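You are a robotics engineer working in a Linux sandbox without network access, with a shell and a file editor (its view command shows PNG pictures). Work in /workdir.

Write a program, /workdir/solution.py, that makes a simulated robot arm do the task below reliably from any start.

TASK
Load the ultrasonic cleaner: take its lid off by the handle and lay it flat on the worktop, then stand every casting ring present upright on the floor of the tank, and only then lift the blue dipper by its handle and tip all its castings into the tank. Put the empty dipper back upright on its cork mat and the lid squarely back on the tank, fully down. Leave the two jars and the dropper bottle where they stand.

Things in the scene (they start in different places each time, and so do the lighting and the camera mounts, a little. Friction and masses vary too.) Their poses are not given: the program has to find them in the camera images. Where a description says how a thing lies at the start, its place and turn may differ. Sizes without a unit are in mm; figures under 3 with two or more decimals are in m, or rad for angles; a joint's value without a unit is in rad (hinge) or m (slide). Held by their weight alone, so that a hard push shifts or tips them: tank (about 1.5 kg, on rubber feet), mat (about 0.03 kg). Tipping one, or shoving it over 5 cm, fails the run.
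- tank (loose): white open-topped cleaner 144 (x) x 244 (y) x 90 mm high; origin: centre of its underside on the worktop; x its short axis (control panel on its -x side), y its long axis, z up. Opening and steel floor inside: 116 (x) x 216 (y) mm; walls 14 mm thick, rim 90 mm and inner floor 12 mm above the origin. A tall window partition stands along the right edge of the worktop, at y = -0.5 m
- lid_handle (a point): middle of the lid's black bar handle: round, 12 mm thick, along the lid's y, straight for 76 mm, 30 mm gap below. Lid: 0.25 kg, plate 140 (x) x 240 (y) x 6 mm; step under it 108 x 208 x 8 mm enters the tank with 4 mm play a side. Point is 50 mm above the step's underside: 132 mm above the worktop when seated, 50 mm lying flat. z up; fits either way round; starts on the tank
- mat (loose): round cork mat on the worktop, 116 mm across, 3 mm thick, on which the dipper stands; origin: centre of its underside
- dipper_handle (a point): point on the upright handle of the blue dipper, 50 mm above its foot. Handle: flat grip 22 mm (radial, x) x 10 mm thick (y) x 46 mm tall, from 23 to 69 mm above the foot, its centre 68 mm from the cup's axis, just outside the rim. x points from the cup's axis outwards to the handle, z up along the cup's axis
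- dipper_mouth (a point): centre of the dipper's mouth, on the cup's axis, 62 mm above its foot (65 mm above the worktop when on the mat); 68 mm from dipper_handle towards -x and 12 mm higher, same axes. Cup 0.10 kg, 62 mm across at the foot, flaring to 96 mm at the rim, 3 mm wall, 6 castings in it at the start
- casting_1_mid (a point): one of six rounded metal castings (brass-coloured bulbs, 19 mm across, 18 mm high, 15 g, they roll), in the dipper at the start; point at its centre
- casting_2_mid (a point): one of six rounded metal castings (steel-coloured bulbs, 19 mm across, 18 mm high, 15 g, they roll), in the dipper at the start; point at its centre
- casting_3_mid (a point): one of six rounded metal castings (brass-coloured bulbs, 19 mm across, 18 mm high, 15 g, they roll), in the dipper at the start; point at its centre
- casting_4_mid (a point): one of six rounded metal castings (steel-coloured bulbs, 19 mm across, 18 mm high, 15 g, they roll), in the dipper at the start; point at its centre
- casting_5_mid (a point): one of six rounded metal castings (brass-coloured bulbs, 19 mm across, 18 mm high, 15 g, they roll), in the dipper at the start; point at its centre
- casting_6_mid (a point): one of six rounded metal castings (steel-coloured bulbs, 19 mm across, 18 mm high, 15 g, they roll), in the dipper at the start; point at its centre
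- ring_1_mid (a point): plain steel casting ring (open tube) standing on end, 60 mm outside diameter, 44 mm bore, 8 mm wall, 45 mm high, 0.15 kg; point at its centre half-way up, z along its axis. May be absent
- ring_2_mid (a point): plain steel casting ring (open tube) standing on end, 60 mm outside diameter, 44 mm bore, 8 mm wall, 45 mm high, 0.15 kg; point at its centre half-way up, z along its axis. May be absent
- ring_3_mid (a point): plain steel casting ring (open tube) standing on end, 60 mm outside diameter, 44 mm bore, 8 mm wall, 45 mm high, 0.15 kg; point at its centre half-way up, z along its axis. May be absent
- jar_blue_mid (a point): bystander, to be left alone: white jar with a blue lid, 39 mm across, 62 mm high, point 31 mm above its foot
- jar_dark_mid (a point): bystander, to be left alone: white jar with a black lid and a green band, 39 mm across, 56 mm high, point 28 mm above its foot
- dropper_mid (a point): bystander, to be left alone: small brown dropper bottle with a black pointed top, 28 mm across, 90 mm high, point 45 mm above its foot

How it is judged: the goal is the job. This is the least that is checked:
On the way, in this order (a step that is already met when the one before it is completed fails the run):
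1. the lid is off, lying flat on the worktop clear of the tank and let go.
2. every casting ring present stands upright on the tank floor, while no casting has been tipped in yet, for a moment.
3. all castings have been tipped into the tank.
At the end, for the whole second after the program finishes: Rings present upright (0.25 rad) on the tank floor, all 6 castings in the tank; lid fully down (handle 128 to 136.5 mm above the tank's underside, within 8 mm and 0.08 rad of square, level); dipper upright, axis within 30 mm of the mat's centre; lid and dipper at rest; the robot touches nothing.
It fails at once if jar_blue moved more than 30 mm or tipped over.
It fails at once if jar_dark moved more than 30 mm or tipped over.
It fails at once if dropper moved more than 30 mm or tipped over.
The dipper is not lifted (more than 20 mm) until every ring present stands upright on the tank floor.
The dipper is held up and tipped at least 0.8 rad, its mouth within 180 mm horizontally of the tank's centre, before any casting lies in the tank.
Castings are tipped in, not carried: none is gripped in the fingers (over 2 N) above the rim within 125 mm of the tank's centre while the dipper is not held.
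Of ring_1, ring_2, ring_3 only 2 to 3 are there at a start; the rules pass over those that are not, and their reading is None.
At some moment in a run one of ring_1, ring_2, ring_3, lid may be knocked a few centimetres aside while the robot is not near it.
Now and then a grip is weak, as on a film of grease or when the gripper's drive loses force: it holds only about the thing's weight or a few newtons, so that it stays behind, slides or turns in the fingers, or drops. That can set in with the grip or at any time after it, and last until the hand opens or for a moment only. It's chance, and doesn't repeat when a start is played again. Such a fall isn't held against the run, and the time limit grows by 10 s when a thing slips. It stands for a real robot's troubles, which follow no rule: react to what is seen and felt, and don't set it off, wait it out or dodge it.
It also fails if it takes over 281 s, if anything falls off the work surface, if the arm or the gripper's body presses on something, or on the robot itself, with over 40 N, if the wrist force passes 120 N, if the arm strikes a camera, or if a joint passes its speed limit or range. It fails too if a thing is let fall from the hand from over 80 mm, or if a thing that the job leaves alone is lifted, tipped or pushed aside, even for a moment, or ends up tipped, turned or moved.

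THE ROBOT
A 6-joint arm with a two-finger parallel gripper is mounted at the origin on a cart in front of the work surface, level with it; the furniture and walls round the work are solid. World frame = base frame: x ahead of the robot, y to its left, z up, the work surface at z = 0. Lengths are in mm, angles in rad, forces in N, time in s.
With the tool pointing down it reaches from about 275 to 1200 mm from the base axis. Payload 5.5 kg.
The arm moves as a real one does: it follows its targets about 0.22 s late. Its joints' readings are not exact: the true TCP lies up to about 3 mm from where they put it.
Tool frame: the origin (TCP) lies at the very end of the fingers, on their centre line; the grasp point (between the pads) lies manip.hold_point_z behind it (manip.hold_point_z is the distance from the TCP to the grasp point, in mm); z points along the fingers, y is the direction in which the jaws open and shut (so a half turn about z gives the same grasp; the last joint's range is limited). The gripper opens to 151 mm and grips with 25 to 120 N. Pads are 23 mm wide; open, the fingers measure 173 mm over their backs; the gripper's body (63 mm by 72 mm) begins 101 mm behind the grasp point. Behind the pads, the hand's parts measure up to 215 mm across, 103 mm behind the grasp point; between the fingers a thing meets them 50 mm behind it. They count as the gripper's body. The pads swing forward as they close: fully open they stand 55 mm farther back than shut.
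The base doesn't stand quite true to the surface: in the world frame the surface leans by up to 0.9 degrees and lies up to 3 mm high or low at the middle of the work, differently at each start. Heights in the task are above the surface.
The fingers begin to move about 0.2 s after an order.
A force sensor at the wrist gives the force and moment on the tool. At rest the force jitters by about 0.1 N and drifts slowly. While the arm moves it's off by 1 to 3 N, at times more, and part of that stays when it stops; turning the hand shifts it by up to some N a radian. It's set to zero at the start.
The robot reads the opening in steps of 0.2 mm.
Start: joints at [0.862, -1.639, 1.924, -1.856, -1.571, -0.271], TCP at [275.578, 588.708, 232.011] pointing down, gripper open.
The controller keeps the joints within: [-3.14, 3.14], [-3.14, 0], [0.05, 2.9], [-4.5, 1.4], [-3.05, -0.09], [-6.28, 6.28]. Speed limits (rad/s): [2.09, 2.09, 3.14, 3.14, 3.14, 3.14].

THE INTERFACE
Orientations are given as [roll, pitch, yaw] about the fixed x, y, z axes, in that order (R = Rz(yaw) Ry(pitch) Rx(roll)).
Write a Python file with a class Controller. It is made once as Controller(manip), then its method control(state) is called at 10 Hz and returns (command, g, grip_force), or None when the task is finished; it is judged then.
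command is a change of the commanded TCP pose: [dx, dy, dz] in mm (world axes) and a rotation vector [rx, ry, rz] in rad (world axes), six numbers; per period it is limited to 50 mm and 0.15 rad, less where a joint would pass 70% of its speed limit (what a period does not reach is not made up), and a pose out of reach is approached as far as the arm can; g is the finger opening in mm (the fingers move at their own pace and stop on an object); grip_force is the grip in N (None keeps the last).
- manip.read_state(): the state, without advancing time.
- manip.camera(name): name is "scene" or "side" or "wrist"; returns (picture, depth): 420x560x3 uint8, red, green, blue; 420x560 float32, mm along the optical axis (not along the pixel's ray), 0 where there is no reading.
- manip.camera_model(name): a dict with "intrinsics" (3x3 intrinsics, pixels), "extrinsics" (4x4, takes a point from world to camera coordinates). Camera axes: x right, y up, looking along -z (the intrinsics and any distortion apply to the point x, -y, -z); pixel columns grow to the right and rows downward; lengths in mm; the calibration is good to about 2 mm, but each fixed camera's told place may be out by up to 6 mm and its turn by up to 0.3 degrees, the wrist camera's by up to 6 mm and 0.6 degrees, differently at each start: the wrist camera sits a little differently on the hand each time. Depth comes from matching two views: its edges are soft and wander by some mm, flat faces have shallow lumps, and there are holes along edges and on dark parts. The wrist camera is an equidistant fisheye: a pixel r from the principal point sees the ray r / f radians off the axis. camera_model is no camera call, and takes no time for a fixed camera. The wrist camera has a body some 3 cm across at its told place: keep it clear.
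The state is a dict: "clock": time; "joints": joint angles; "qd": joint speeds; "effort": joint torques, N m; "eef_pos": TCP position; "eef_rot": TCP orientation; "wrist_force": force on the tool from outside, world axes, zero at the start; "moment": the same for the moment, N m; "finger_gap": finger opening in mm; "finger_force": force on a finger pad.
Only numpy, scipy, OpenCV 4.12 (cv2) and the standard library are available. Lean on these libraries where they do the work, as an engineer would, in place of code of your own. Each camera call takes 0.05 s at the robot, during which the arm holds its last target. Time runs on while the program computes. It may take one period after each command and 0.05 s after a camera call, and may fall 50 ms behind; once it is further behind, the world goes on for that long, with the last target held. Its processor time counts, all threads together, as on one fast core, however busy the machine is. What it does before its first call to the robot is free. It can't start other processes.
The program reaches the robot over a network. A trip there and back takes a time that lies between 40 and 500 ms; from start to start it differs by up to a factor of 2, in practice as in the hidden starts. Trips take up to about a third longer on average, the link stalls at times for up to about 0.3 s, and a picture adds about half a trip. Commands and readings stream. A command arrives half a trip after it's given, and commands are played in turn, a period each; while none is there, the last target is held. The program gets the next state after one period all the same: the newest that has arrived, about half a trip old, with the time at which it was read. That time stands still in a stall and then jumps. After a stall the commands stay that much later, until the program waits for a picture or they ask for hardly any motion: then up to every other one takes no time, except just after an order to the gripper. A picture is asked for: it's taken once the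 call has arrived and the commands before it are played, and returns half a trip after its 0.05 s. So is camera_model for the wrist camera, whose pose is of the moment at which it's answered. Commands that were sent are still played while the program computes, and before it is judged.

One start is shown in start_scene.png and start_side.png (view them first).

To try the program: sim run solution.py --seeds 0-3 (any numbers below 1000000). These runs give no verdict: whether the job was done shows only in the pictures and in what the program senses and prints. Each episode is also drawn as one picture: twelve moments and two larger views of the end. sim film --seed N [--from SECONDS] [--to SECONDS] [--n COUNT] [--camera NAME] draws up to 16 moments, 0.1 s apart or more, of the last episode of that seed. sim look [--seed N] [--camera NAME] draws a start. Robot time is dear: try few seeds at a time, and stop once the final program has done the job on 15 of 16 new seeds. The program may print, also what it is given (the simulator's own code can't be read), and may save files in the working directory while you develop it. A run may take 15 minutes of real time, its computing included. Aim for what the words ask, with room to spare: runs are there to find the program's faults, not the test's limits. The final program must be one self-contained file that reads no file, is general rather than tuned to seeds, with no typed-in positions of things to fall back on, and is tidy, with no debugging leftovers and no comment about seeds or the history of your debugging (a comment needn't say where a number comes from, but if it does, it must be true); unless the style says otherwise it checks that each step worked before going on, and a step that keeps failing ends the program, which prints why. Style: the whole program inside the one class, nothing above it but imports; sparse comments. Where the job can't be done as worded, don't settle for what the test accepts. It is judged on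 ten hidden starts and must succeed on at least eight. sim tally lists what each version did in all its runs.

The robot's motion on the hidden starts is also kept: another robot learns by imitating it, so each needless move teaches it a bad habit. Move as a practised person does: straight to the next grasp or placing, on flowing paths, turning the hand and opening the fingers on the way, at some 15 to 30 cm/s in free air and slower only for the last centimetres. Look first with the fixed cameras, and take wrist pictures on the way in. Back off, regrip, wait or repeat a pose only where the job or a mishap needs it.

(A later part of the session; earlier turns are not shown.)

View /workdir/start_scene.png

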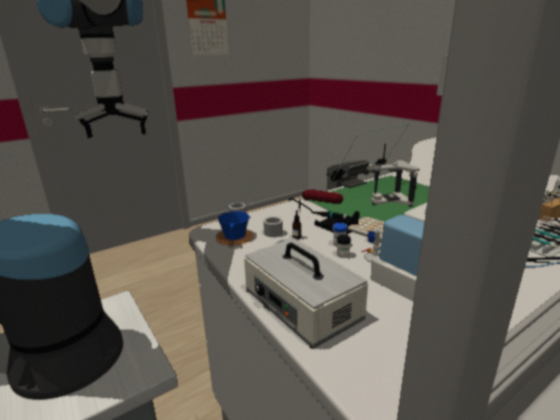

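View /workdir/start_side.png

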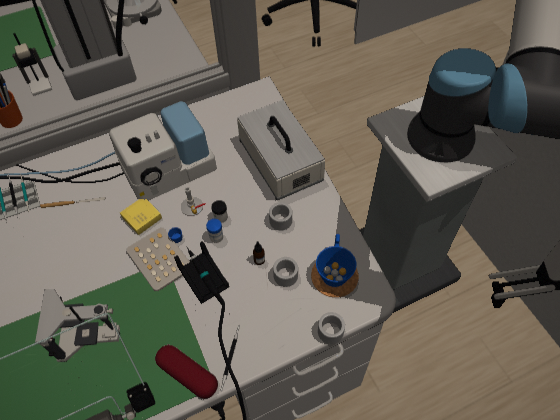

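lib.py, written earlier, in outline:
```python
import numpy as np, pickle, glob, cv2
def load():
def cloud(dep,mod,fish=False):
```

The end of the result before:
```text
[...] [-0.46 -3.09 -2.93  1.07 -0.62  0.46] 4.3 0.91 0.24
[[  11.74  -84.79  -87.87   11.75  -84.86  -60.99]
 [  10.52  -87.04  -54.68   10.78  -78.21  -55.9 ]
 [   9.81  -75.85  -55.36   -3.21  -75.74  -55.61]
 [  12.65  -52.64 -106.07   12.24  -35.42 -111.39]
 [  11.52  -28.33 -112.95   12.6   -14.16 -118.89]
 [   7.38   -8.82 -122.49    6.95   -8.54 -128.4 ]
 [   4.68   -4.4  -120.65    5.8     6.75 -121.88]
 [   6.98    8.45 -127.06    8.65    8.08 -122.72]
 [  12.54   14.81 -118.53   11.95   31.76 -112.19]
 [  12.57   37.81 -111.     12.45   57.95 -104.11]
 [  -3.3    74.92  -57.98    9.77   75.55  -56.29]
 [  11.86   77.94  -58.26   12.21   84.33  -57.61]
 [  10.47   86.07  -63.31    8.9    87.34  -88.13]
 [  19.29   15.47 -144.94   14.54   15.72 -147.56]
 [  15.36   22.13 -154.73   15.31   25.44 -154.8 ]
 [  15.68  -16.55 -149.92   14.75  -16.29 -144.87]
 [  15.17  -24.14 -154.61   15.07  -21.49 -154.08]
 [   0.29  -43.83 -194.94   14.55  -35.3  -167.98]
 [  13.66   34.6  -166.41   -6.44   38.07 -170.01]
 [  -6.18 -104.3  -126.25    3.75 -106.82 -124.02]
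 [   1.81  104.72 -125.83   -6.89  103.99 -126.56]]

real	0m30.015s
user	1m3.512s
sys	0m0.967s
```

```bash
cd /workdir; cat > v5.py <<'E'
from lib import *
from scipy.spatial.transform import Rotation as R
log,pics=pickle.load(open('d/ex1.pkl','rb'))
S,C,K,X=pickle.load(open('d/S.pkl','rb'))
x=np.array([2.44,-3.23,0.83,-1.73,0.06,0.32]);C2=C.copy();C2[:3,3]+=x[:3];C2[:3,:3]=R.from_rotvec(x[3:]/200).as_matrix()@C[:3,:3]
def plane(P):
    k=(P[...,0]>380)&(P[...,0]<1000)&(abs(P[...,1])<400)&(abs(P[...,2])<25)
    Q=P[k];A=np.c_[Q[:,0]-550,Q[:,1],np.ones(len(Q))];w=np.ones(len(Q),bool)
    for t in (10,6,4,3,2,2):
        c=np.linalg.lstsq(A[w],Q[w,2],rcond=None)[0];w=abs(A@c-Q[:,2])<t
    return c
o=[];o2=[]
for t,(im,dep),m,s in pics:
    if t in('scene','side'):continue
    T=np.eye(4);T[:3,:3]=R.from_euler('xyz',s['eef_rot']).as_matrix();T[:3,3]=s['eef_pos']
    e=np.linalg.inv(m['extrinsics']@T)-C
    P=cloud(dep,dict(m,extrinsics=np.linalg.inv(T@C2)),True);c=plane(P[dep>0]);print(t,(c*[57.3,57.3,1]).round(2),e[:3,3].round(2))
    if t in('start','g60','lid','ring','dip','g10'):
        h=P[...,2]-((P[...,0]-550)*c[0]+P[...,1]*c[1]+c[2])
        o.append(cv2.applyColorMap(np.clip(h*25+128,0,255).astype(np.uint8),cv2.COLORMAP_JET)*(dep>0)[...,None].astype(np.uint8))
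        o2.append(cv2.applyColorMap(np.clip(h*2+10,0,255).astype(np.uint8),cv2.COLORMAP_TURBO)*(dep>0)[...,None].astype(np.uint8))
        if t=='lid':print('lid top',np.median(h[(h>85)&(h<105)]),'machine',np.percentile(h[250:400,400:540],[50,75,90]))
cv2.imwrite('a.png',np.vstack([np.hstack(o[:3]),np.hstack(o[3:]),np.hstack(o2[3:])]))
E
python3 v5.py
```

View /workdir/a.png

```text
start [-0.27  0.38  0.4 ] [-0.   -0.01 -0.  ]
moving [-0.24  0.57  0.  ] [-0.31  4.2   0.29]
g151 [-0.24  0.58  0.55] [ 0.   -0.01 -0.03]
g120 [-0.24  0.57  0.54] [ 0.   -0.   -0.02]
g90 [-0.24  0.58  0.52] [ 0.   -0.01  0.  ]
g75 [-0.23  0.58  0.52] [ 0.    0.   -0.01]
g60 [-0.23  0.58  0.55] [ 0.01  0.   -0.01]
g40 [-0.23  0.58  0.54] [-0.   -0.   -0.01]
g10 [-0.24  0.58  0.54] [ 0.01 -0.   -0.  ]
g0 [-0.24  0.58  0.55] [-0.    0.   -0.01]
lid [0.01 0.77 1.82] [-0.04 -0.01 -0.  ]
lid top 96.64044433401651 machine [157.61155427 166.03990862 168.9138727 ]
ring [-0.23  0.62  0.62] [ 0.01 -0.01  0.  ]
dip [-0.24  0.67 -0.59] [-0.01 -0.   -0.02]
```

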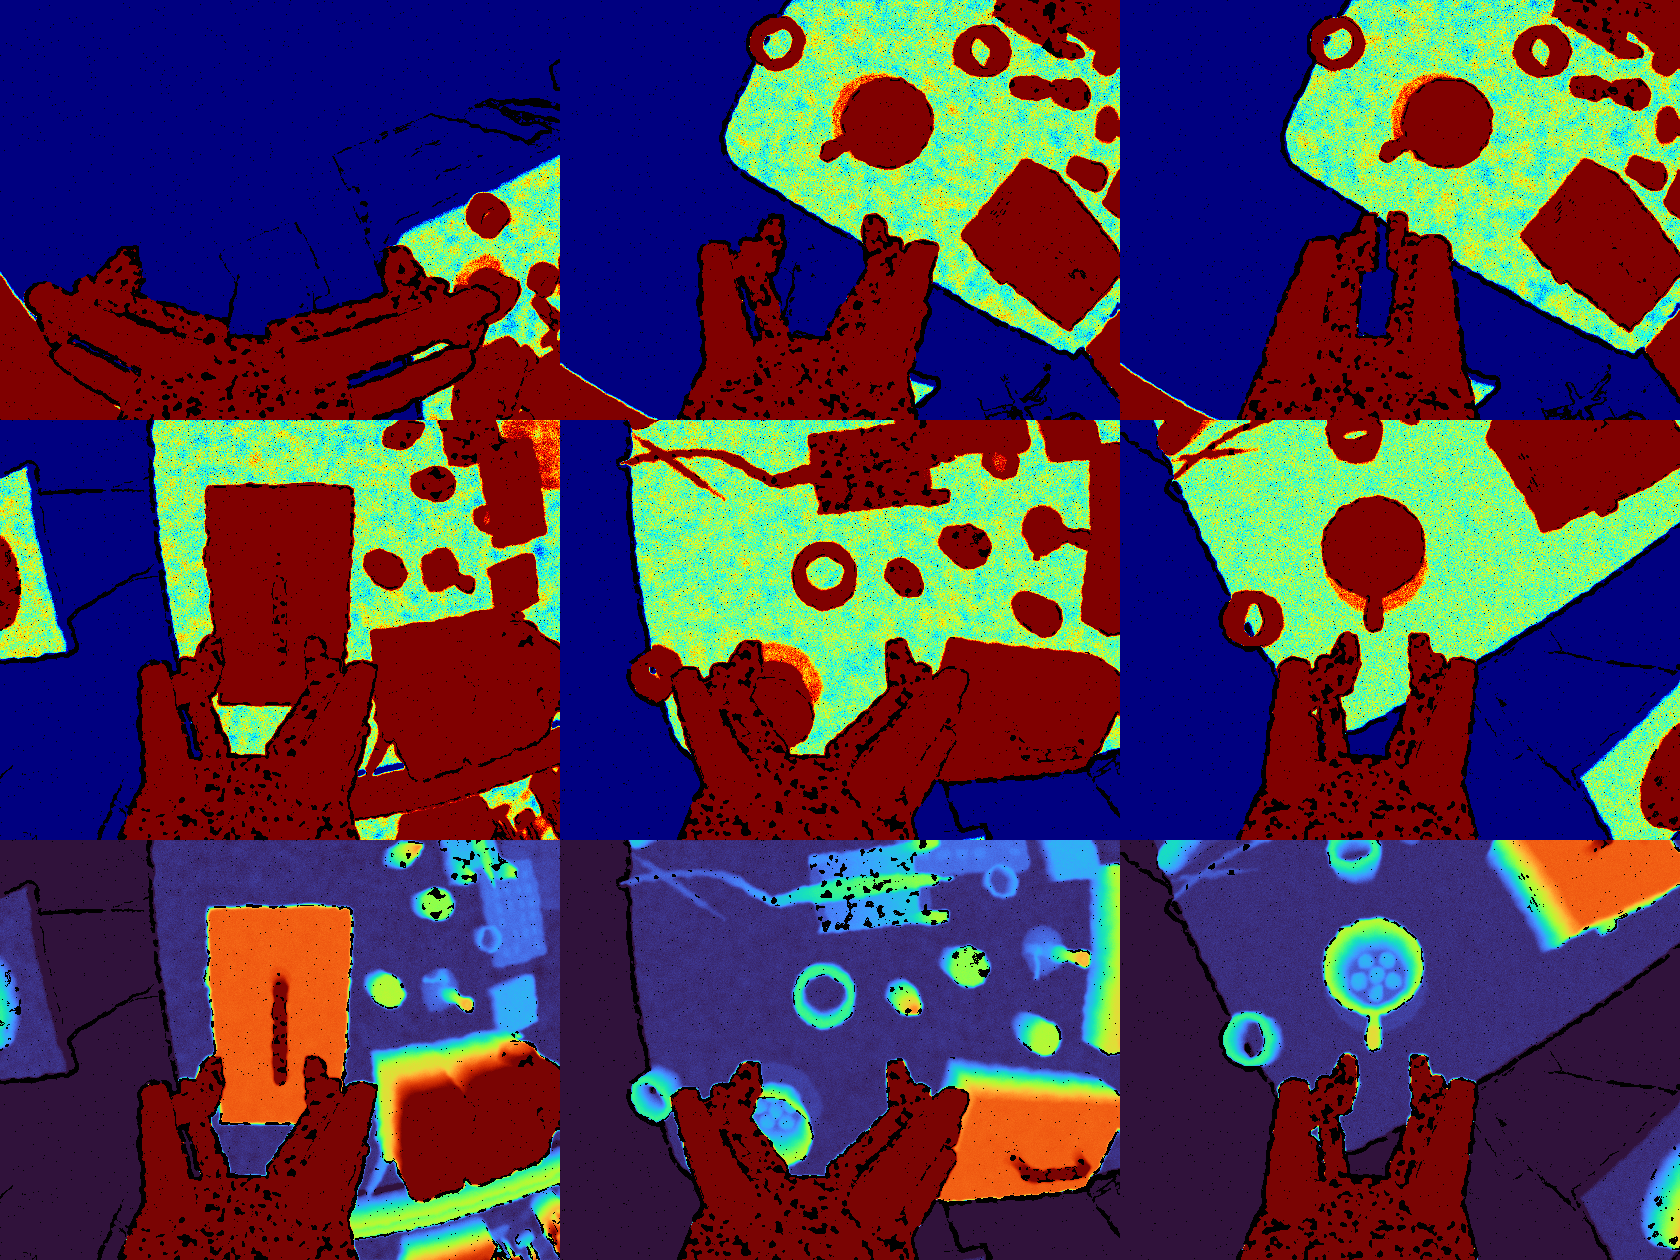

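```bash
cd /workdir; cat > solution.py <<'E'
import itertools
from types import SimpleNamespace

import cv2
import numpy as np
from scipy import ndimage
from scipy.optimize import least_squares
from scipy.spatial.transform import Rotation


class Controller:
    """Loads the ultrasonic cleaner: lid off, rings in, castings poured, lid on.

    Planning is done in a frame levelled on the worktop. A hand pose is
    [x, y, z, yaw, pitch], pitch 0 pointing down; a thing's pose is
    [x, y, z, yaw] of the middle of its underside.
    """

    class Failure(Exception):
        """A step that keeps failing."""

    TRIES = 4
    PERIOD = 0.1
    SPEED, CREEP, ACCEL = 270.0, 55.0, 700.0
    LEVER = np.array([1, 1, 1, 210, 210.0])  # weighs turning against travel
    JOINT_SPEED = 0.55 * np.array([2.09, 2.09, 3.14, 3.14, 3.14, 3.14])
    JOINT_LOW = np.array([-3.0, -3.0, 0.35, -4.3, -2.65, -6.1])
    JOINT_HIGH = np.array([3.0, -0.1, 2.7, 1.2, -0.5, 6.1])

    CELL, MAP_ORIGIN, MAP_SHAPE = 5.0, np.array([280.0, -540.0]), (196, 204)
    PARTITION_Y = -500.0

    RIM, FLOOR, LID_SEAT, LID_BAR = 90.0, 12.0, 82.0, 50.0
    RING_GRASP, RING_OPEN, RING_RELEASE = 22.0, 88.0, 69.0
    MAT, POUR_TIP = 3.0, 1.85

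    # Edges of the open hand in the tool frame; the dark side is on their right in the picture.
    HAND_EDGES = np.array([
@EDGES@
    ])

    def __init__(self, manip):
        self.manip = manip
        self.steps = self.job()
        self.state = None
        self.gap, self.grip = 151.0, 40.0
        self.surface = np.eye(4)
        self.cameras = {}
        self.cells = self.MAP_ORIGIN + self.CELL * (np.indices(self.MAP_SHAPE).transpose(1, 2, 0) + 0.5)
        self.heights = np.zeros(self.MAP_SHAPE, np.float32)
        self.bare = np.zeros(self.MAP_SHAPE, bool)

    def control(self, state):
        self.state = state
        try:
            return next(self.steps, None)
        except self.Failure as why:
            print(f"Stopped at {state['clock']:.1f} s: {why}")
            return None

    # ------------------------------------------------------------------ the job

    def job(self):
        self.survey()
        yield from self.remove_lid()
        yield from self.load_rings()
        yield from self.pour_castings()
        yield from self.replace_lid()
        print(f"Done at {self.state['clock']:.1f} s")

    def note(self, text):
        print(f"{self.state['clock']:.1f} s: {text}")

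    def survey(self):
        self.sent = self.hand_matrix()
        shots = {}
        for name in ("scene", "side", "wrist"):
            shots[name] = self.manip.camera(name)
            self.add_camera(name)
        self.calibrate_wrist(shots["wrist"][0])
        planes = {name: self.fit_plane(self.make_view(name, *shot, level=False)) for name, shot in shots.items()}
        tilt = (2 * planes["wrist"][:2] + planes["side"][:2] + planes["scene"][:2]) / 4
        self.surface = self.plane_frame([*tilt, planes["wrist"][2]])
        hand = np.linalg.inv(self.surface) @ self.sent
        self.pose = np.array([*hand[:3, 3], np.arctan2(hand[1, 0], hand[0, 0]), 0.0])

        scene, side = (self.make_view(name, *shots[name]) for name in ("scene", "side"))
        self.update_map(scene)
        self.update_map(side)
        self.tank = self.spot_tank(side)
        self.dipper = self.spot_dipper(side)
        if self.tank is None or self.dipper is None:
            raise self.Failure("the side camera does not show the tank and the dipper")
        self.lid = self.tank + [0, 0, self.LID_SEAT, 0]
        self.rings = self.spot_rings(side)

    def remove_lid(self):
        for attempt in range(self.TRIES):
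            view = yield from self.inspect_lid()
            if attempt == 0:
                self.tank = self.lid - [0, 0, self.LID_SEAT, 0]
                self.tank[3] = self.wrap(self.tank[3], np.pi)
            place = self.choose_lid_place()
            if (yield from self.move_lid(place)):
                return
        raise self.Failure("the lid could not be laid on the worktop")

    def replace_lid(self):
        for attempt in range(self.TRIES + 1):
            view = yield from self.inspect_lid()
            if self.lid_is_seated(view):
                return
            if attempt < self.TRIES:
                seat = self.tank + [0, 0, self.LID_SEAT, 0]
                seat[3] = self.nearest(seat[3], self.lid[3], np.pi)
                yield from self.move_lid(seat)
        raise self.Failure("the lid does not go down on the tank")

    def lid_grasp(self, lid):
        return np.array([*lid[:2], lid[2] + self.LID_BAR - self.manip.hold_point_z + 2, lid[3] + np.pi / 2, 0])

    def inspect_lid(self):
        """Goes to just above the lid's handle and measures the lid from there."""
        hover = self.lid_grasp(self.lid) + [0, 0, 85, 0, 0]
        yield from self.travel(hover, gap=56)
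        view = yield from self.look()
        lid = self.find_lid(view, self.lid)
        if lid is None:
            raise self.Failure("the lid is not to be seen")
        self.lid = lid
        return view

    def move_lid(self, place):
        yield from self.approach(self.lid_grasp(self.lid))
        if not (yield from self.close(12, 40)):
            yield from self.release(56)
            return False
        self.paint_lid(self.lid, False)
        held = yield from self.travel(self.lid_grasp(place) + [0, 0, 0.5, 0, 0], load="lid", land=True)
        yield from self.release(44)
        self.lid = place.copy()
        self.paint_lid(place, True)
        return held

    def choose_lid_place(self):
        """The nearest bare patch of worktop that takes the lid with room round it."""
        bare = ~ndimage.binary_opening(~self.bare, np.ones((2, 2)))
        bare &= ~self.footprint(self.tank, 80, 130)
        room = ndimage.distance_transform_edt(bare).astype(np.float32) * self.CELL
        span = self.CELL * (np.indices((57, 57)).transpose(1, 2, 0) - 28)
        distance = np.linalg.norm(self.cells - self.lid[:2], axis=2)
        options = []
        for turn in np.radians(np.arange(-105, 76, 15)):
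            yaw = self.lid[3] + turn
            kernel = (np.abs(self.to_local(span, [0, 0, 0, yaw])) <= [70, 120]).all(2)
            margin = cv2.erode(room, kernel.astype(np.uint8), borderValue=0)
            cost = np.where(margin >= 15, distance + 40 * abs(turn) - 12 * np.minimum(margin, 35), np.inf)
            for i in np.argsort(cost, axis=None)[:90:15]:
                if np.isfinite(cost.flat[i]):
                    options.append((cost.flat[i], np.array([*self.cells.reshape(-1, 2)[i], self.tank[2], yaw])))
        for _, place in sorted(options, key=lambda option: option[0]):
            poses = self.lid_grasp(place) + np.outer([0, 100], [0, 0, 1, 0, 0])
            if self.arm_is_free(poses):
                return place
        raise self.Failure("there is no room for the lid on the worktop")

    def load_rings(self):
        inside = []
        for _ in range(3 + self.TRIES):
            if not self.rings:
                break
            self.rings.sort(key=lambda ring: np.linalg.norm(ring[:2] - self.tank[:2]))
            if not (yield from self.pick_ring(self.rings.pop(0))):
                continue
            slot = self.choose_slot(inside)
            if not (yield from self.travel(slot + [0, 0, 100, 0, 0], load="ring")):
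                self.note("ring lost")
                continue
            inside = yield from self.inspect_tank()
            held = yield from self.approach(self.choose_slot(inside), load="ring")
            yield from self.release(self.RING_RELEASE)
            inside.append(self.pose[:4].copy())
        yield from self.travel(np.array([*self.to_world([0, -50], self.tank), 160, self.tank[3] + np.pi / 2, 0]))
        inside = yield from self.inspect_tank()
        self.note(f"{len(inside)} rings stand in the tank")

    def pick_ring(self, ring):
        grasp = self.ring_grasp(ring)
        back = -15 * np.array([np.cos(grasp[3]), np.sin(grasp[3])])
        yield from self.travel(grasp + [*back, 105, 0, 0], gap=self.RING_OPEN)
        view = yield from self.look()
        found = self.find_rings(view, ring, 90)
        found = [r for r in found if all(np.linalg.norm(r[:2] - other[:2]) > 25 for other in self.rings)]
        if not found:
            self.note("no ring here")
            return False
        ring = min(found, key=lambda r: np.linalg.norm(r[:2] - ring[:2]))
        yield from self.approach(self.ring_grasp(ring))
        if not (yield from self.close(60, 35)):
            yield from self.release(self.RING_OPEN)
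            self.rings.append(ring)
            return False
        self.heights[self.disc(ring, 42)] = 0
        return True

    def ring_grasp(self, ring):
        """A grasp across the ring, turned so that fingers and links keep off its neighbours."""
        near = self.disc(ring, 130) & ~self.disc(ring, 43) & (self.heights > 20)
        cells, tall = self.cells[near], self.heights[near] > 52
        goal = self.tank[3] + np.pi / 2
        options = []
        for yaw in goal + np.radians(np.arange(-90, 91, 10)):
            local = np.abs(self.to_local(cells, [*ring[:3], yaw]))
            half = np.where(tall[:, None], [24, self.RING_OPEN / 2 + 33], [12, self.RING_OPEN / 2 + 12])
            room = np.linalg.norm(np.maximum(local - half, 0), axis=1).min(initial=20)
            options.append((room - 3 * abs(yaw - goal) - 3 * abs(yaw - self.pose[3]), yaw))
        return np.array([*ring[:2], ring[2] + self.RING_GRASP, max(options)[1], 0])

    def choose_slot(self, inside):
        """The hand pose that stands the next ring on the tank's centre line."""
        taken = np.array([self.to_local(ring[:2], self.tank) for ring in inside]).reshape(-1, 2)
        for need in (68, 65, 62):
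            for y in np.arange(70, -74, -1.0):
                if (np.linalg.norm(taken - [0, y], axis=1) >= need).all():
                    z = self.tank[2] + self.FLOOR + self.RING_GRASP + 0.7
                    return np.array([*self.to_world([0, y], self.tank), z, self.tank[3] + np.pi / 2, 0])
        raise self.Failure("there is no room for another ring in the tank")

    def inspect_tank(self):
        view = yield from self.look()
        tank = self.find_tank(view)
        if tank is None:
            raise self.Failure("the open tank is not to be seen")
        self.tank = tank
        return self.find_rings(view, tank, 90, in_tank=True)

    def pour_castings(self):
        home = self.dipper.copy()
        lean = self.choose_lean(self.dipper)
        yield from self.travel(self.backed(self.dipper_grasp(self.dipper, lean), 90), gap=42)
        view = yield from self.look()
        self.dipper = self.find_dipper(view, self.dipper)
        if self.dipper is None:
            raise self.Failure("the dipper is not to be seen")
        grasp = self.dipper_grasp(self.dipper, lean)
        yield from self.approach(grasp)
        if not (yield from self.close(10, 80)):
            raise self.Failure("dipper missed")
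        self.heights[self.disc(self.dipper, 62) | self.disc(grasp, 35)] = 0
        self.lean = lean
        arc = self.choose_pour(lean)
        yield from self.travel(arc[0], load="dipper", then=arc[1:])
        yield from self.hold(4)
        view = yield from self.look(update=False)
        yield from self.travel(grasp + [0, 0, 0.3, 0, 0], load="dipper", first=arc[-2::-1], land=True)
        yield from self.release(42)
        self.heights[self.disc(self.dipper, 52) | self.disc(grasp, 15)] = 72

    def dipper_grasp(self, dipper, lean):
        handle = np.array([*self.to_world([69, 0], dipper), dipper[2] + 50, self.wrap(dipper[3] + np.pi), lean])
        return self.backed(handle, -self.manip.hold_point_z)

    def choose_lean(self, dipper):
        """Leaning the hand back at the grasp keeps it above the level when pouring."""
        for lean in (0.42, 0.34, 0.26, 0.18, 0.1):
            grasp = self.dipper_grasp(dipper, lean)
            if self.arm_is_free(np.array([grasp, self.backed(grasp, 90), grasp + [0, 0, 120, 0, 0]])):
                return lean
        return 0.0

    def pour_arc(self, lean, heading, lip):
        """Hand poses that tip the dipper about its lip, the cup staying above the lip's last height."""
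        tips = np.linspace(0.35, self.POUR_TIP, 11)
        sin, cos = np.sin(tips), np.cos(tips)
        ahead = -117 * cos - 12 * sin
        z = lip[2] + np.maximum(62 * cos - 17 * sin, 0) + 117 * sin - 12 * cos
        handle = np.column_stack([lip[0] + ahead * np.cos(heading), lip[1] + ahead * np.sin(heading), z,
                                  np.full_like(z, heading), lean - tips])
        return self.backed(handle, -self.manip.hold_point_z)

    def choose_pour(self, lean):
        options = []
        for heading, rise in itertools.product(np.arange(-0.8, 1.01, 0.2), (0, 15, 30, 50)):
            along = np.array([np.cos(heading), np.sin(heading)])
            lip = [*(self.tank[:2] - 20 * along), self.tank[2] + self.RIM + 14 + rise]
            options.append((abs(heading - self.pose[3]) + rise / 8, self.pour_arc(lean, heading, lip)))
        for _, arc in sorted(options, key=lambda option: option[0]):
            if self.arm_is_free(arc) and self.overlap(arc, self.body_points(None), 20).max() < -20:
                return arc
        raise self.Failure("the arm has no room to tip the dipper")

    # ------------------------------------------------------------------ motion

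    def command(self, pose):
        self.pose = np.array(pose, float)
        target = np.eye(4)
        target[:3, :3], target[:3, 3] = self.axes(self.pose), self.pose[:3]
        target = self.surface @ target
        turn = Rotation.from_matrix(target[:3, :3] @ self.sent[:3, :3].T).as_rotvec()
        step = np.r_[target[:3, 3] - self.sent[:3, 3], turn]
        self.sent = target
        return step, self.gap, self.grip

    def hold(self, periods):
        for _ in range(periods):
            yield self.command(self.pose)

    def close(self, width, force):
        self.gap, self.grip, self.width = 0.0, force, width
        gaps = []
        for _ in range(30):
            yield self.command(self.pose)
            gaps.append(self.state["finger_gap"])
            if gaps[-1] < width - 5:
                break
            if len(gaps) > 2 and gaps[-1] < width + 5 and abs(gaps[-1] - gaps[-2]) < 0.5 \
                    and self.state["finger_force"] > 0.5 * force:
                return True
        self.note(f"no firm grip: gap {gaps[-1]:.1f} mm, {self.state['finger_force']:.0f} N")
        return False

    def release(self, gap):
        yield from self.hold(1)
        self.gap = gap
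        enough = min(gap - 1, self.state["finger_gap"] + 5)
        for _ in range(25):
            yield self.command(self.pose)
            if self.state["finger_gap"] >= enough:
                return
        raise self.Failure("the gripper does not open")

    def holding(self):
        return self.state["finger_gap"] > self.width - 5

    def approach(self, goal, load=None):
        """Comes in along the fingers, lined up for the last centimetres."""
        path = self.blend([self.pose, self.backed(goal, 55 if load is None else 75), goal])
        return (yield from self.follow(path, load, land=True))

    def travel(self, goal, load=None, gap=None, land=False, first=(), then=()):
        """Flows up, across and down to the goal, no higher than the things on the way need."""
        start = first[-1] if len(first) else self.pose
        body = self.body_points(load)
        lift = np.array([0.0, 40.0 if land else 0.0])
        for _ in range(12):
            keys = [start, start + [0, 0, lift[0], 0, 0], goal + [0, 0, lift[1], 0, 0], goal]
            path = self.blend(keys)[::3]
            away = [np.linalg.norm((path - end) * [1, 1, 0, 120, 120], axis=1) for end in (start, goal)]
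            depth = np.where(np.minimum(*away) > 3, self.overlap(path, body, 10) + 12, 0)
            if depth.max() <= 0:
                break
            worst = depth.argmax()
            share = np.array([away[1][worst], away[0][worst]])
            lift += (depth[worst] + 5) * share * share.sum() / (share @ share)
        path = self.blend([self.pose, *first, *keys, *then])
        return (yield from self.follow(path, load, land, gap))

    def blend(self, keys, radius=45.0):
        """A dense path through the key poses with its corners rounded."""
        points = [np.asarray(keys[0]) * self.LEVER]
        for key in keys[1:]:
            if np.linalg.norm(key * self.LEVER - points[-1]) > 0.5:
                points.append(key * self.LEVER)
        if len(points) == 1:
            return np.array([keys[0], keys[-1]])
        curve, t = [points[0]], np.linspace(0, 1, 20)[:, None]
        for i in range(1, len(points) - 1):
            ends = []
            for j in (i - 1, i + 1):
                leg = points[j] - points[i]
                most = 0.9 if j in (0, len(points) - 1) else 0.5
                ends.append(points[i] + leg * min(most, radius / np.linalg.norm(leg)))
            curve.extend((1 - t) ** 2 * ends[0] + 2 * t * (1 - t) * points[i] + t ** 2 * ends[1])
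        curve = np.array([*curve, points[-1]])
        arc = np.r_[0, np.linalg.norm(np.diff(curve, axis=0), axis=1).cumsum()]
        return self.resample(curve, arc, np.linspace(0, arc[-1], int(arc[-1] / 2) + 3)) / self.LEVER

    def follow(self, path, load=None, land=False, gap=None):
        """Plays a path within the speed limits; False if the load is lost on the way."""
        steps = np.diff(path * self.LEVER, axis=0)
        if len(steps) < 2:
            return True
        ds = np.linalg.norm(steps, axis=1).mean()
        left = ds * np.arange(len(path))[::-1]
        bend = np.r_[0, np.linalg.norm(np.diff(steps, axis=0), axis=1) / ds ** 2, 0]
        joints = np.unwrap(self.solve_arm(path)[0], axis=0)
        effort = (np.abs(np.gradient(joints, ds, axis=0)) / self.JOINT_SPEED).max(1)
        speed = 1 / np.max([np.sqrt(ndimage.uniform_filter1d(bend, 7) / self.ACCEL + 1e-9), effort,
                            np.full(len(path), 1 / self.SPEED)], axis=0)
        if land:
            speed[left < 12] = np.minimum(speed[left < 12], self.CREEP)
        if load:
            speed[:4] = np.minimum(speed[:4], self.CREEP)
        if load == "dipper":
            pouring = (self.lean - path[:, 4] > 1.1) & (np.gradient(path[:, 4]) < 0)
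            speed[pouring] = np.minimum(speed[pouring], 150)
        speed[[0, -1]] = 0
        gain = 2 * self.ACCEL * left
        speed = np.sqrt(np.minimum(np.minimum.accumulate(speed ** 2 + gain) - gain,
                                   np.minimum.accumulate((speed ** 2 - gain)[::-1])[::-1] + gain).clip(0))
        times = np.r_[0, (2 * ds / (speed[1:] + speed[:-1])).cumsum()]
        ticks = np.linspace(0, times[-1], int(np.ceil(times[-1] / self.PERIOD)) + 1)[1:]
        for tick, pose in zip(ticks, self.resample(path, times, ticks)):
            if gap is not None and tick > 0.45 * times[-1]:
                self.gap = gap
            yield self.command(pose)
            if load and not self.holding():
                return False
        return True

    @staticmethod
    def resample(rows, at, wanted):
        return np.column_stack([np.interp(wanted, at, column) for column in rows.T])

    @staticmethod
    def axes(pose):
        angles = np.stack([np.full_like(pose[..., 3], np.pi), -pose[..., 4], pose[..., 3]], -1)
        return Rotation.from_euler("xyz", angles).as_matrix()

    def backed(self, pose, distance):
        moved = np.array(pose, float)
        moved[..., :3] -= distance * self.axes(moved)[..., 2]
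        return moved

    def solve_arm(self, poses):
        """Joint angles, and points along the wrist and forearm, for hand poses."""
        upper, fore, side, knuckle, hand, shoulder = 612.7, 571.55, 174.15, 119.85, 399.3, 180.7
        axes = self.axes(poses)
        x, z = axes[..., 0], axes[..., 2]
        wrist = poses[:, :3] - hand * z
        q1 = np.arctan2(wrist[:, 1], wrist[:, 0]) - np.arcsin(np.minimum(side / np.hypot(*wrist[:, :2].T), 1))
        out = np.column_stack([np.cos(q1), np.sin(q1), 0 * q1])
        across = np.cross([0, 0, 1], out)
        link = np.cross(z, across)
        link /= np.linalg.norm(link, axis=1, keepdims=True)
        end = wrist - knuckle * link - side * across
        r, h = (end * out).sum(1), end[:, 2] - shoulder
        q3 = np.arccos(np.clip((r * r + h * h - upper ** 2 - fore ** 2) / (2 * upper * fore), -1, 1))
        q2 = -np.arctan2(h, r) - np.arctan2(fore * np.sin(q3), upper + fore * np.cos(q3))
        q4 = -np.pi / 2 - np.arctan2(link[:, 2], (link * out).sum(1)) - q2 - q3
        q5 = -np.arccos((z * across).sum(1))
        q6 = np.arctan2((np.cross(link, x) * z).sum(1), (link * x).sum(1))
        points = np.stack([wrist + 110 * z, wrist, wrist - 30 * z, end + side * across, end + 30 * across], 1)
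        return np.column_stack([q1, q2, q3, q4, q5, q6]), points

    def arm_is_free(self, poses):
        joints, points = self.solve_arm(poses)
        if (joints < self.JOINT_LOW).any() or (joints > self.JOINT_HIGH).any():
            return False
        return (points[..., 2] - 75 > self.height_near(points, 70)).all()

    def body_points(self, load):
        """Points on the outside of the hand, the wrist camera and the load, in the tool frame."""
        def lattice(xs, ys, zs):
            return np.array(list(itertools.product(xs, ys, zs)), float)

        half = min(self.state["finger_gap"], 90) / 2
        parts = [lattice([-12, 12], np.linspace(-half - 11, half + 11, 5), [0]),
                 lattice([-24, 0, 24], np.linspace(-half - 33, half + 33, 7), [-60, -90, -120]),
                 lattice([-36, 0, 36], [-36, 0, 36], [-150, -180, -210, -240]),
                 self.mount[:3, 3] + lattice([-20, 20], [-20, 20], [-20, 20])]
        circle = np.array([[np.cos(a), np.sin(a), 0] for a in np.linspace(0, 2 * np.pi, 12, endpoint=False)])
        if load == "lid":
            parts.append(lattice(np.linspace(-120, 120, 13), np.linspace(-70, 70, 8), [34]))
        elif load == "ring":
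            parts.append(30 * circle + [0, 0, self.RING_GRASP])
        elif load == "dipper":
            cup = np.vstack([31 * circle + [69, 0, 50], 15 * circle + [69, 0, 50], 48 * circle + [69, 0, -12]])
            parts.append(cup @ Rotation.from_euler("y", self.lean).as_matrix() - [0, 0, self.manip.hold_point_z])
        return np.vstack(parts)

    def overlap(self, poses, body, margin):
        """For each pose, how far the body dips below the things within the margin of it."""
        points = body @ self.axes(poses).transpose(0, 2, 1) + poses[:, None, :3]
        return (self.height_near(points, margin) - points[..., 2]).max(1)

    # ------------------------------------------------------------------ the map of the worktop

    def cell_index(self, points):
        index = ((points[..., :2] - self.MAP_ORIGIN) // self.CELL).astype(int)
        return tuple(np.moveaxis(np.clip(index, 0, np.array(self.MAP_SHAPE) - 1), -1, 0))

    def height_near(self, points, margin):
        size = 2 * int(margin / self.CELL) + 1
        heights = cv2.dilate(self.heights, cv2.getStructuringElement(cv2.MORPH_ELLIPSE, (size, size)))
        walled = (points[..., 1] - margin < self.PARTITION_Y) & (points[..., 0] + margin > self.MAP_ORIGIN[0])
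        found = heights[self.cell_index(points)]
        return np.where(walled | (found > 330), 2000, found)

    def update_map(self, view):
        points = view.cloud[view.seen & view.solid]
        far = self.MAP_ORIGIN + self.CELL * (np.array(self.MAP_SHAPE) - 1)
        points = points[((points[:, :2] > self.MAP_ORIGIN + self.CELL) & (points[:, :2] < far)).all(1)
                        & (points[:, 2] > -15) & (points[:, 2] < 450)]
        tops = np.full(self.MAP_SHAPE, -99, np.float32)
        np.maximum.at(tops, self.cell_index(points), points[:, 2])

        rgb, height, seen = self.sample(view, self.cells, 0)
        table = seen & (np.abs(height) < 7)
        grey = rgb.mean(2) + 1
        plain = np.median(rgb[table], axis=0)
        tint = np.abs(rgb / grey[..., None] - plain / plain.mean()).max(2)
        self.bare = np.where(table, (tint < 0.13) & (grey > 0.35 * plain.mean()), self.bare)
        self.heights = np.where(table & (tops < 200), 0, np.maximum(self.heights, tops)).astype(np.float32)

    def disc(self, pose, radius):
        return np.linalg.norm(self.cells - pose[:2], axis=2) < radius

    def footprint(self, pose, half_x, half_y):
        return (np.abs(self.to_local(self.cells, pose)) < [half_x, half_y]).all(2)

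    def paint_lid(self, lid, present):
        if present:
            self.heights[self.footprint(lid, 70, 120)] = lid[2] + 14
            self.heights[self.footprint(lid, 8, 60)] = lid[2] + 56
        else:
            self.heights[self.footprint(lid, 78, 128)] = 0
            self.heights[self.footprint(self.tank, 74, 124)] = self.RIM

    @staticmethod
    def to_local(xy, pose):
        c, s = np.cos(pose[3]), np.sin(pose[3])
        return (np.asarray(xy) - pose[:2]) @ np.array([[c, -s], [s, c]])

    @staticmethod
    def to_world(xy, pose):
        c, s = np.cos(pose[3]), np.sin(pose[3])
        return np.asarray(xy) @ np.array([[c, s], [-s, c]]) + pose[:2]

    @staticmethod
    def wrap(angle, period=2 * np.pi):
        return (angle + period / 2) % period - period / 2

    def nearest(self, angle, to, period):
        return to + self.wrap(angle - to, period)

    # ------------------------------------------------------------------ cameras

    def hand_matrix(self):
        hand = np.eye(4)
        hand[:3, :3] = Rotation.from_euler("xyz", self.state["eef_rot"]).as_matrix()
        hand[:3, 3] = self.state["eef_pos"]
        return hand

    def add_camera(self, name):
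        model = self.manip.camera_model(name)
        focal, centre = model["intrinsics"][0, 0], model["intrinsics"][:2, 2]
        flat = (np.indices((420, 560))[::-1].transpose(1, 2, 0) - centre) / focal
        if name == "wrist":
            angle = np.linalg.norm(flat, axis=2, keepdims=True) + 1e-9
            flat *= np.tan(angle) / angle
        rays = np.dstack([flat[..., 0], -flat[..., 1], -np.ones((420, 560))]).astype(np.float32)
        self.cameras[name] = SimpleNamespace(focal=focal, centre=centre, rays=rays, fisheye=name == "wrist",
                                             eye=np.linalg.inv(model["extrinsics"]))

    def calibrate_wrist(self, rgb):
        """Corrects the wrist camera's told mount by the outline of the hand in its picture."""
        camera = self.cameras["wrist"]
        told = np.linalg.inv(self.hand_matrix()) @ camera.eye
        ends = self.HAND_EDGES.reshape(-1, 2, 3)
        points, tangents = self.along(ends, 6)

        def mount(x):
            eye = told.copy()
            eye[:3, :3] = Rotation.from_rotvec(x[3:] / 200).as_matrix() @ told[:3, :3]
            eye[:3, 3] += x[:3]
            return eye

        def pixels(x, shift=0.0):
            return self.project(camera, mount(x), points + shift * tangents)

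        image = self.edge_image(rgb)
        normals = self.normals(pixels, np.zeros(6))
        shifts = np.array(list(itertools.product(np.arange(-9, 9.1, 1.5), np.arange(-9, 9.1, 1.5), range(-9, 10, 3))))
        tried = self.project(camera, told, points - shifts[:, None])
        contrast = self.pick(image, tried + 2.5 * normals) - self.pick(image, tried - 2.5 * normals)
        start = np.r_[shifts[contrast.clip(-0.5, 0.5).sum(1).argmax()], 0, 0, 0]
        x, agree = self.snap(image, pixels, start, [5, 5, 5, 1.5, 1.5, 1.5], (6, 3, 2), signed=True)
        if agree < 0.5:
            raise self.Failure("the wrist camera does not show the hand")
        self.mount = mount(x)

    def look(self, update=True):
        """A wrist picture, taken once the arm has come to rest."""
        yield from self.hold(3)
        for _ in range(self.TRIES):
            shot = self.manip.camera("wrist")
            self.state = self.manip.read_state()
            if np.linalg.norm(self.state["eef_pos"] - self.sent[:3, 3]) < 1.5:
                break
            yield from self.hold(2)
        view = self.make_view("wrist", *shot)
        if update:
            self.update_map(view)
        return view

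    def make_view(self, name, rgb, depth, level=True):
        """A picture with its point cloud, set so that the worktop in it lies at z = 0."""
        camera = self.cameras[name]
        points = camera.rays * depth[..., None]
        seen = depth > 0
        eye = camera.eye
        if camera.fisheye:
            eye = self.hand_matrix() @ self.mount
            hand = seen & (points @ self.mount[2, :3].astype(np.float32) + self.mount[2, 3] < 28)
            hand[:120] = False
            seen &= cv2.dilate(hand.astype(np.uint8), np.ones((15, 15), np.uint8)) == 0
        eye = np.linalg.inv(self.surface) @ eye
        kernel = np.ones((3, 3), np.uint8)
        solid = cv2.morphologyEx(depth, cv2.MORPH_GRADIENT, kernel) < 8 * depth / camera.focal
        view = SimpleNamespace(camera=camera, rgb=rgb, seen=seen, solid=solid, eye=eye, z=0.0,
                               cloud=cv2.transform(points, eye[:3]))
        if level:
            plane = self.fit_plane(view, tilted=not camera.fisheye)
            view.eye = np.linalg.inv(self.plane_frame(plane)) @ eye
            view.cloud = cv2.transform(points, view.eye[:3])
            view.z = plane[2] if camera.fisheye else 0.0
        return view

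    def fit_plane(self, view, tilted=True):
        """Slopes and height of the worktop about the middle of the work."""
        points = view.cloud[::4, ::4][view.seen[::4, ::4]].astype(float)
        points = points[(np.abs(points - [650, 0, 0]) < [320, 420, 22]).all(1)]
        if len(points) < 100:
            return np.zeros(3)
        rows = np.column_stack([tilted * (points[:, :2] - [500, 0]), np.ones(len(points))])
        plane = np.array([0, 0, np.median(points[:, 2])])
        for band in (10, 6, 4, 3, 2, 2):
            near = np.abs(rows @ plane - points[:, 2]) < band
            plane = np.linalg.lstsq(rows[near], points[near, 2], rcond=None)[0]
        return plane

    @staticmethod
    def plane_frame(plane):
        frame = np.eye(4)
        frame[:3, :3] = Rotation.from_rotvec([plane[1], -plane[0], 0]).as_matrix()
        frame[:3, 3] = [500, 0, plane[2]] - frame[:3, :3] @ [500, 0, 0]
        return frame

    @staticmethod
    def project(camera, eye, points):
        local = (points - eye[:3, 3]) @ eye[:3, :3]
        flat, ahead = local[..., :2] * [1, -1], -local[..., 2:]
        if camera.fisheye:
            radius = np.linalg.norm(flat, axis=-1, keepdims=True) + 1e-9
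            return camera.centre + camera.focal * flat * np.arctan2(radius, ahead) / radius
        return camera.centre + camera.focal * flat / np.maximum(ahead, 1)

    def sample(self, view, grid, z):
        """Colour, measured height and validity of the pixels that look at a level grid."""
        pixels = self.project(view.camera, view.eye, np.dstack([grid, np.full(grid.shape[:2], z)])).astype(np.float32)
        rgb = cv2.remap(view.rgb, pixels, None, cv2.INTER_LINEAR).astype(np.float32)
        height = cv2.remap(np.ascontiguousarray(view.cloud[..., 2]), pixels, None, cv2.INTER_NEAREST)
        return rgb, height, cv2.remap(view.seen.astype(np.uint8), pixels, None, cv2.INTER_NEAREST) > 0

    # ------------------------------------------------------------------ finding things

    @staticmethod
    def ring_shape(x, y, z):
        return np.abs(np.hypot(x, y) - 26) < 4

    @staticmethod
    def box_shape(x, y, z):
        return (np.abs(x) < 72) & (np.abs(y) < 122)

    @staticmethod
    def tank_shape(x, y, z):
        return (np.abs(x) < 72) & (np.abs(y) < 122) & ((z < 12) | (np.abs(x) > 58) | (np.abs(y) > 108))

    @staticmethod
    def lid_shape(x, y, z):
        bar = (np.abs(x) < 6) & (np.abs(y) < 58) & ((z > 44) | (np.abs(y) > 46))
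        return np.where(z <= 14, (np.abs(x) < 70) & (np.abs(y) < 120), bar)

    @staticmethod
    def dipper_shape(x, y, z):
        cup = (z <= 62) & (np.hypot(x, y) < 31 + 17 * z / 62)
        return cup | ((np.abs(y) < 5) & (x > 0) & (x < 79) & (z > 23) & ((z < 60) | (x > 57)))

    @staticmethod
    def blue(rgb):
        return (rgb[..., 2] > 1.45 * rgb[..., 0] + 8) & (rgb[..., 2] > 1.2 * rgb[..., 1])

    def match(self, view, shape, size, guess, reach, step, turns=(0.0,), count=1, mask=None, by_colour=False):
        """The best places for a shape near a guess, as (misfit, pose), by rendering and comparing heights.

        size gives the half length and half width of the window compared, and the shape's height.
        """
        top = guess[2] + size[2]
        inner = int(np.hypot(*size[:2]) / step) + 1
        outer = inner + int(reach / step)
        offsets = step * (np.indices((2 * outer + 1,) * 2).transpose(1, 2, 0) - outer)
        rgb, height, seen = self.sample(view, guess[:2] + offsets, top)
        height = np.clip(height - guess[2], 0, size[2] + 15)
        if by_colour:
            height, seen = size[2] * ndimage.binary_fill_holes(self.blue(rgb)), seen | self.blue(rgb)
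        if mask is not None:
            seen &= mask(guess[:2] + offsets, height)
        height, seen = height.astype(np.float32), seen.astype(np.float32)

        sight = view.eye[:3, 3] - [*guess[:2], top]
        softness = (0.7 if by_colour else 2.3) * np.linalg.norm(sight) / view.camera.focal / step
        patch = offsets[outer - inner:outer + inner + 1, outer - inner:outer + inner + 1]
        levels = np.linspace(0, size[2], 17)[1:, None, None]
        misfits = []
        for turn in turns:
            pose = [0, 0, 0, guess[3] + turn]
            local = self.to_local(patch, pose)
            lean = self.to_local(sight[:2] / sight[2], pose)
            solid = shape(local[..., 0] - lean[0] * (size[2] - levels), local[..., 1] - lean[1] * (size[2] - levels),
                          levels)
            drawn = solid.any(0) * size[2] if by_colour else (solid * levels).max(0)
            drawn = cv2.GaussianBlur(drawn.astype(np.float32), (0, 0), softness)
            window = (np.abs(local) < size[:2]).all(2) if size[0] != size[1] else np.hypot(*local.T) < size[0]
            window = window.astype(np.float32)
            sums = [cv2.matchTemplate(a, b, cv2.TM_CCORR) for a, b in (
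                (seen * height ** 2, window), (seen * height, window * drawn),
                (seen, window * drawn ** 2), (seen, window))]
            error = (sums[0] - 2 * sums[1] + sums[2]) / np.maximum(sums[3], 1)
            misfits.append(np.where(sums[3] > 0.35 * window.sum(), np.sqrt(error.clip(0)), 99))
        misfits, found = np.array(misfits), []
        shifts = offsets[inner:-inner, inner:-inner]
        for _ in range(count):
            k, i, j = np.unravel_index(misfits.argmin(), misfits.shape)
            found.append((misfits[k, i, j], guess + [*shifts[i, j], 0, turns[k]]))
            misfits[:, np.linalg.norm(shifts - shifts[i, j], axis=2) < 45] = 99
        return found

    def blobs(self, mask):
        """Centres of the map's marked patches, largest first."""
        labels, count = ndimage.label(mask)
        order = np.argsort(-np.bincount(labels.ravel())[1:]) + 1
        return [self.cells[labels == label] for label in order]

    def spot_tank(self, view):
        _, height, seen = self.sample(view, self.cells, 96)
        top = ndimage.binary_closing(seen & (np.abs(height - 96) < 14), np.ones((5, 5)))
        for cells in self.blobs(ndimage.binary_opening(top, np.ones((13, 13))))[:3]:
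            centre = cells.mean(0)
            long = np.linalg.svd(cells - centre, full_matrices=False)[2][0]
            guess = np.array([*centre, 0, self.wrap(np.arctan2(long[1], long[0]) - np.pi / 2, np.pi)])
            misfit, tank = self.match(view, self.box_shape, (90, 140, 96), guess, 32, 4.0, np.arange(-3, 4) * 0.04)[0]
            self.dbg('tank', misfit, tank)
            if misfit < 22:
                return tank
        return None

    def spot_dipper(self, view):
        rgb = self.sample(view, self.cells, 65)[0]
        cups = ndimage.binary_opening(ndimage.binary_fill_holes(self.blue(rgb)), np.ones((11, 11)))
        found = [self.match(view, self.dipper_shape, (90, 90, 69), np.array([*cells.mean(0), self.MAT, 0]), 30, 3.0,
                            np.radians(np.arange(0, 360, 12)), by_colour=True)[0] for cells in self.blobs(cups)[:2]]
        misfit, dipper = min(found, key=lambda f: f[0], default=(99, None))
        self.dbg('dipper', misfit, dipper)
        return dipper if misfit < 18 else None

    def spot_rings(self, view):
        middle = np.array([*(self.tank[:2] + self.dipper[:2]) / 2, 0, 0])
        found = []
        for _, guess in self.match(view, self.ring_shape, (42, 42, 45), middle, 420, 4.0, count=10):
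            misfit, ring = self.match(view, self.ring_shape, (42, 42, 45), guess, 10, 2.0)[0]
            rgb = self.sample(view, ring[:2] + 26 * self.circle(24)[None, :, :2], 45)[0][0]
            tint = np.median(np.ptp(rgb, axis=1) / (rgb.mean(1) + 1))
            self.dbg('ring?', misfit, ring, tint, np.median(rgb))
            if misfit < 7 and tint < 0.3:
                found.append(ring)
        return found

    def find_rings(self, view, near, reach, in_tank=False):
        base = self.FLOOR if in_tank else 0.0
        mask = None
        if in_tank:
            def mask(grid, height):
                return (np.abs(self.to_local(grid, self.tank)) < [56, 106]).all(2) & (height < 54)
        found = []
        for coarse, guess in self.match(view, self.ring_shape, (38, 38, 45), np.array([*near[:2], base, 0]),
                                        reach, 3.0, count=3, mask=mask):
            if coarse > 17:
                continue
            misfit, ring = self.match(view, self.ring_shape, (36, 36, 45), guess, 9, 1.5, mask=mask)[0]
            self.dbg('ring', coarse, misfit, ring)
            if misfit < 8:
                circle = self.circle(32)
                tangents = np.cross([0, 0, 1], circle)
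                points = np.vstack([30 * circle, 22 * circle]) + [0, 0, 45]
                found.append(self.refine(view, ring, points, np.vstack([tangents, tangents])))
        return found

    def find_lid(self, view, guess):
        found = [self.match(view, self.lid_shape, (84, 134, 56), np.array([*guess[:2], base, guess[3]]), 80, 4.0,
                            np.arange(-4, 5) * 0.1)[0] for base in (self.LID_SEAT if guess[2] > 40 else 0.0,)]
        misfit, lid = min(found, key=lambda f: f[0])
        misfit, lid = self.match(view, self.lid_shape, (80, 130, 56), lid, 8, 2.0, np.arange(-3, 4) * 0.02)[0]
        self.dbg('lid', misfit, lid)
        if misfit > 10:
            return None
        edges = np.vstack([self.rectangle(70, 120, 14), self.rectangle(6, 38, 50)[::2]])
        return self.refine(view, lid, *self.along(edges, 16))

    def lid_is_seated(self, view):
        offset = self.lid - self.tank
        if abs(offset[2] - self.LID_SEAT) > 10:
            return False
        _, height, seen = self.sample(view, self.to_world(np.mgrid[-55:56:5, -105:106:5].T, self.lid), 96)
        plate = height[seen & (height < 115)]
        self.dbg('seated', offset, np.percentile(plate, [5, 50, 85]))
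        return np.hypot(*offset[:2]) < 7 and abs(self.wrap(offset[3], np.pi)) < 0.06 and np.percentile(plate, 85) < 99

    def find_tank(self, view):
        guess = np.array([*self.tank[:2], 0, self.tank[3]])
        misfit, tank = self.match(view, self.tank_shape, (82, 132, 90), guess, 24, 2.0, np.arange(-2, 3) * 0.025)[0]
        self.dbg('tank', misfit, tank)
        if misfit > 30:
            return None
        return self.refine(view, tank, *self.along(self.rectangle(58, 108, self.RIM), 24))

    def find_dipper(self, view, guess):
        dipper = np.array([*guess[:2], self.MAT, guess[3]])
        for reach, step, turn in ((45, 3.0, 0.12), (6, 1.5, 0.02)):
            misfit, dipper = self.match(view, self.dipper_shape, (86, 86, 69), dipper, reach, step,
                                        np.arange(-4, 5) * turn, by_colour=True)[0]
        self.dbg('dipper', misfit, dipper)
        if misfit > 18:
            return None
        circle = self.circle(40)[3:-2]
        sides, tangents = self.along(np.array([[[60, y, 67], [76, y, 67]] for y in (-5, 5)], float), 6)
        return self.refine(view, dipper, np.vstack([48 * circle + [0, 0, 62], sides]),
                           np.vstack([np.cross([0, 0, 1], circle), tangents]))

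    def refine(self, view, pose, points, tangents):
        """Fits a thing's edges to the picture and returns its pose in the planning frame."""
        def moved(x):
            return pose + [x[0], x[1], 0, x[2] / 100]

        def pixels(x, shift=0.0):
            local, at = points + shift * tangents, moved(x)
            return self.project(view.camera, view.eye,
                                np.column_stack([self.to_world(local[:, :2], at), local[:, 2] + at[2]]))

        open_view = cv2.morphologyEx(view.seen.astype(np.uint8), cv2.MORPH_CLOSE, np.ones((9, 9), np.uint8))
        x, agree = self.snap(self.edge_image(view.rgb), pixels, np.zeros(3), [2, 2, 2], (3, 1.5), usable=open_view)
        self.dbg('  refine', x, agree, view.z, draw=(view, pixels(x)))
        return moved(x) + [0, 0, view.z, 0]

    def snap(self, image, pixels, start, spread, reaches, signed=False, usable=None):
        """Moves a model's edge points onto the picture's edges; gives the fit and the share that agree."""
        x = start
        for reach in reaches:
            at, normals = pixels(x), self.normals(pixels, x)
            offsets = np.arange(-reach, reach + 0.1, 0.25)
            line = at[:, None] + offsets[:, None] * normals[:, None]
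            rise = self.pick(image, line + 0.7 * normals[:, None]) - self.pick(image, line - 0.7 * normals[:, None])
            rise = rise if signed else np.abs(rise)
            best = rise.argmax(1)
            target = line[np.arange(len(at)), best]
            good = (rise.max(1) > 0.04) & (best > 0) & (best < len(offsets) - 1)
            if usable is not None:
                good &= self.pick(usable, at) > 0.9

            def residuals(x):
                return np.r_[2 * good * ((pixels(x) - target) * normals).sum(1), (x - start) / spread]

            x = least_squares(residuals, x, loss="soft_l1", max_nfev=8).x
        return x, np.mean(good & (np.abs(residuals(x)[:len(at)]) < 2))

    @staticmethod
    def edge_image(rgb):
        return cv2.GaussianBlur(np.log(cv2.cvtColor(rgb, cv2.COLOR_RGB2GRAY).astype(np.float32) + 10), (0, 0), 0.7)

    @staticmethod
    def pick(image, pixels):
        return ndimage.map_coordinates(image, [pixels[..., 1], pixels[..., 0]], order=1, output=float)

    @staticmethod
    def normals(pixels, x):
        along = pixels(x, 0.1) - pixels(x)
        return along[:, ::-1] * [1, -1] / np.linalg.norm(along, axis=1, keepdims=True)

    @staticmethod
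    def along(segments, count):
        """Points along straight edges, and the edges' directions there."""
        spans = segments[:, 1] - segments[:, 0]
        points = segments[:, :1] + np.linspace(0, 1, count)[:, None] * spans[:, None]
        return points.reshape(-1, 3), np.repeat(spans / np.linalg.norm(spans, axis=1, keepdims=True), count, 0)

    @staticmethod
    def rectangle(x, y, z):
        corners = np.array([[x, -y, z], [x, y, z], [-x, y, z], [-x, -y, z]], float)
        return np.stack([corners, np.roll(corners, -1, 0)], 1)

    @staticmethod
    def circle(count):
        angles = np.linspace(0, 2 * np.pi, count, endpoint=False)
        return np.column_stack([np.cos(angles), np.sin(angles), 0 * angles])

    def dbg(self, *a, draw=None):
        pass
E
python3 - <<'E'
import pickle,numpy as np
X=pickle.load(open('/workdir/d/X.pkl','rb')).reshape(-1,6)
X[:,[1,4]]+=0.2
X=X[[0,1,2,3,4,5,7,8,9,10,11,12,13,14,15,16,17,18,19,20]]
r=['['+', '.join('%.1f'%v for v in x)+'],' for x in X]
s=open('/workdir/solution.py').read().replace('@EDGES@','\n'.join('        '+' '.join(r[i:i+2]) for i in range(0,len(r),2)))
open('/workdir/solution.py','w').write(s)
E
cat > off1.py <<'E'
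from lib import *
import solution,time,sys
np.set_printoptions(suppress=True,linewidth=150,precision=2)
class M:
    hold_point_z=18.
    def __init__(s,d):s.d=d
    def camera(s,n):return s.d[n][0]
    def camera_model(s,n):return s.d[n][2]
    def read_state(s):return s.d['st']
class C(solution.Controller):
    def dbg(s,*a,draw=None):
        if V: print('   ',*[np.round(x,2) if not isinstance(x,str) else x for x in a])
V=len(sys.argv)>1
ims=[];hs=[]
for i,d in enumerate(load()):
    c=C(M(d));c.state=d['st'];t=time.process_time()
    try:
        c.survey();t1=time.process_time();p=c.choose_lid_place()
    except c.Failure as e: print(i,e);p=None
    print(i,'t %.2f %.2f'%(t1-t,time.process_time()-t1),c.mount[:3,3]-[98.5,16.87,-223.16],len(c.rings),p,c.choose_lean(c.dipper))
    I=cv2.applyColorMap(np.clip(c.heights*1.5,0,255).astype(np.uint8),cv2.COLORMAP_TURBO);I[c.bare]=I[c.bare]//2+100
    I=cv2.resize(I,None,fx=2,fy=2,interpolation=0)
    f=lambda xy:tuple(int(v) for v in ((np.array(xy)-c.MAP_ORIGIN)/2.5)[::-1])
    for q,col in ((c.tank,(0,0,0)),(p,(0,0,255))):
        if q is not None: cv2.polylines(I,[np.array([f(x) for x in c.to_world(c.rectangle(70,120,0)[:,0,:2],q)])],True,col)
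    for r in c.rings: cv2.circle(I,f(r[:2]),12,(0,0,255))
    cv2.circle(I,f(c.dipper[:2]),19,(0,0,0));cv2.line(I,f(c.dipper[:2]),f(c.to_world([80,0],c.dipper)),(0,0,0))
    ims.append(I[:350][::-1,::-1])
cv2.imwrite('a.png',np.vstack([np.hstack((ims+ims)[5*j:5*j+5]) for j in range(6)]))
E
OMP_NUM_THREADS=1 OPENBLAS_NUM_THREADS=1 python3 off1.py v > log; grep -v '^  ' log; head -70 log
```

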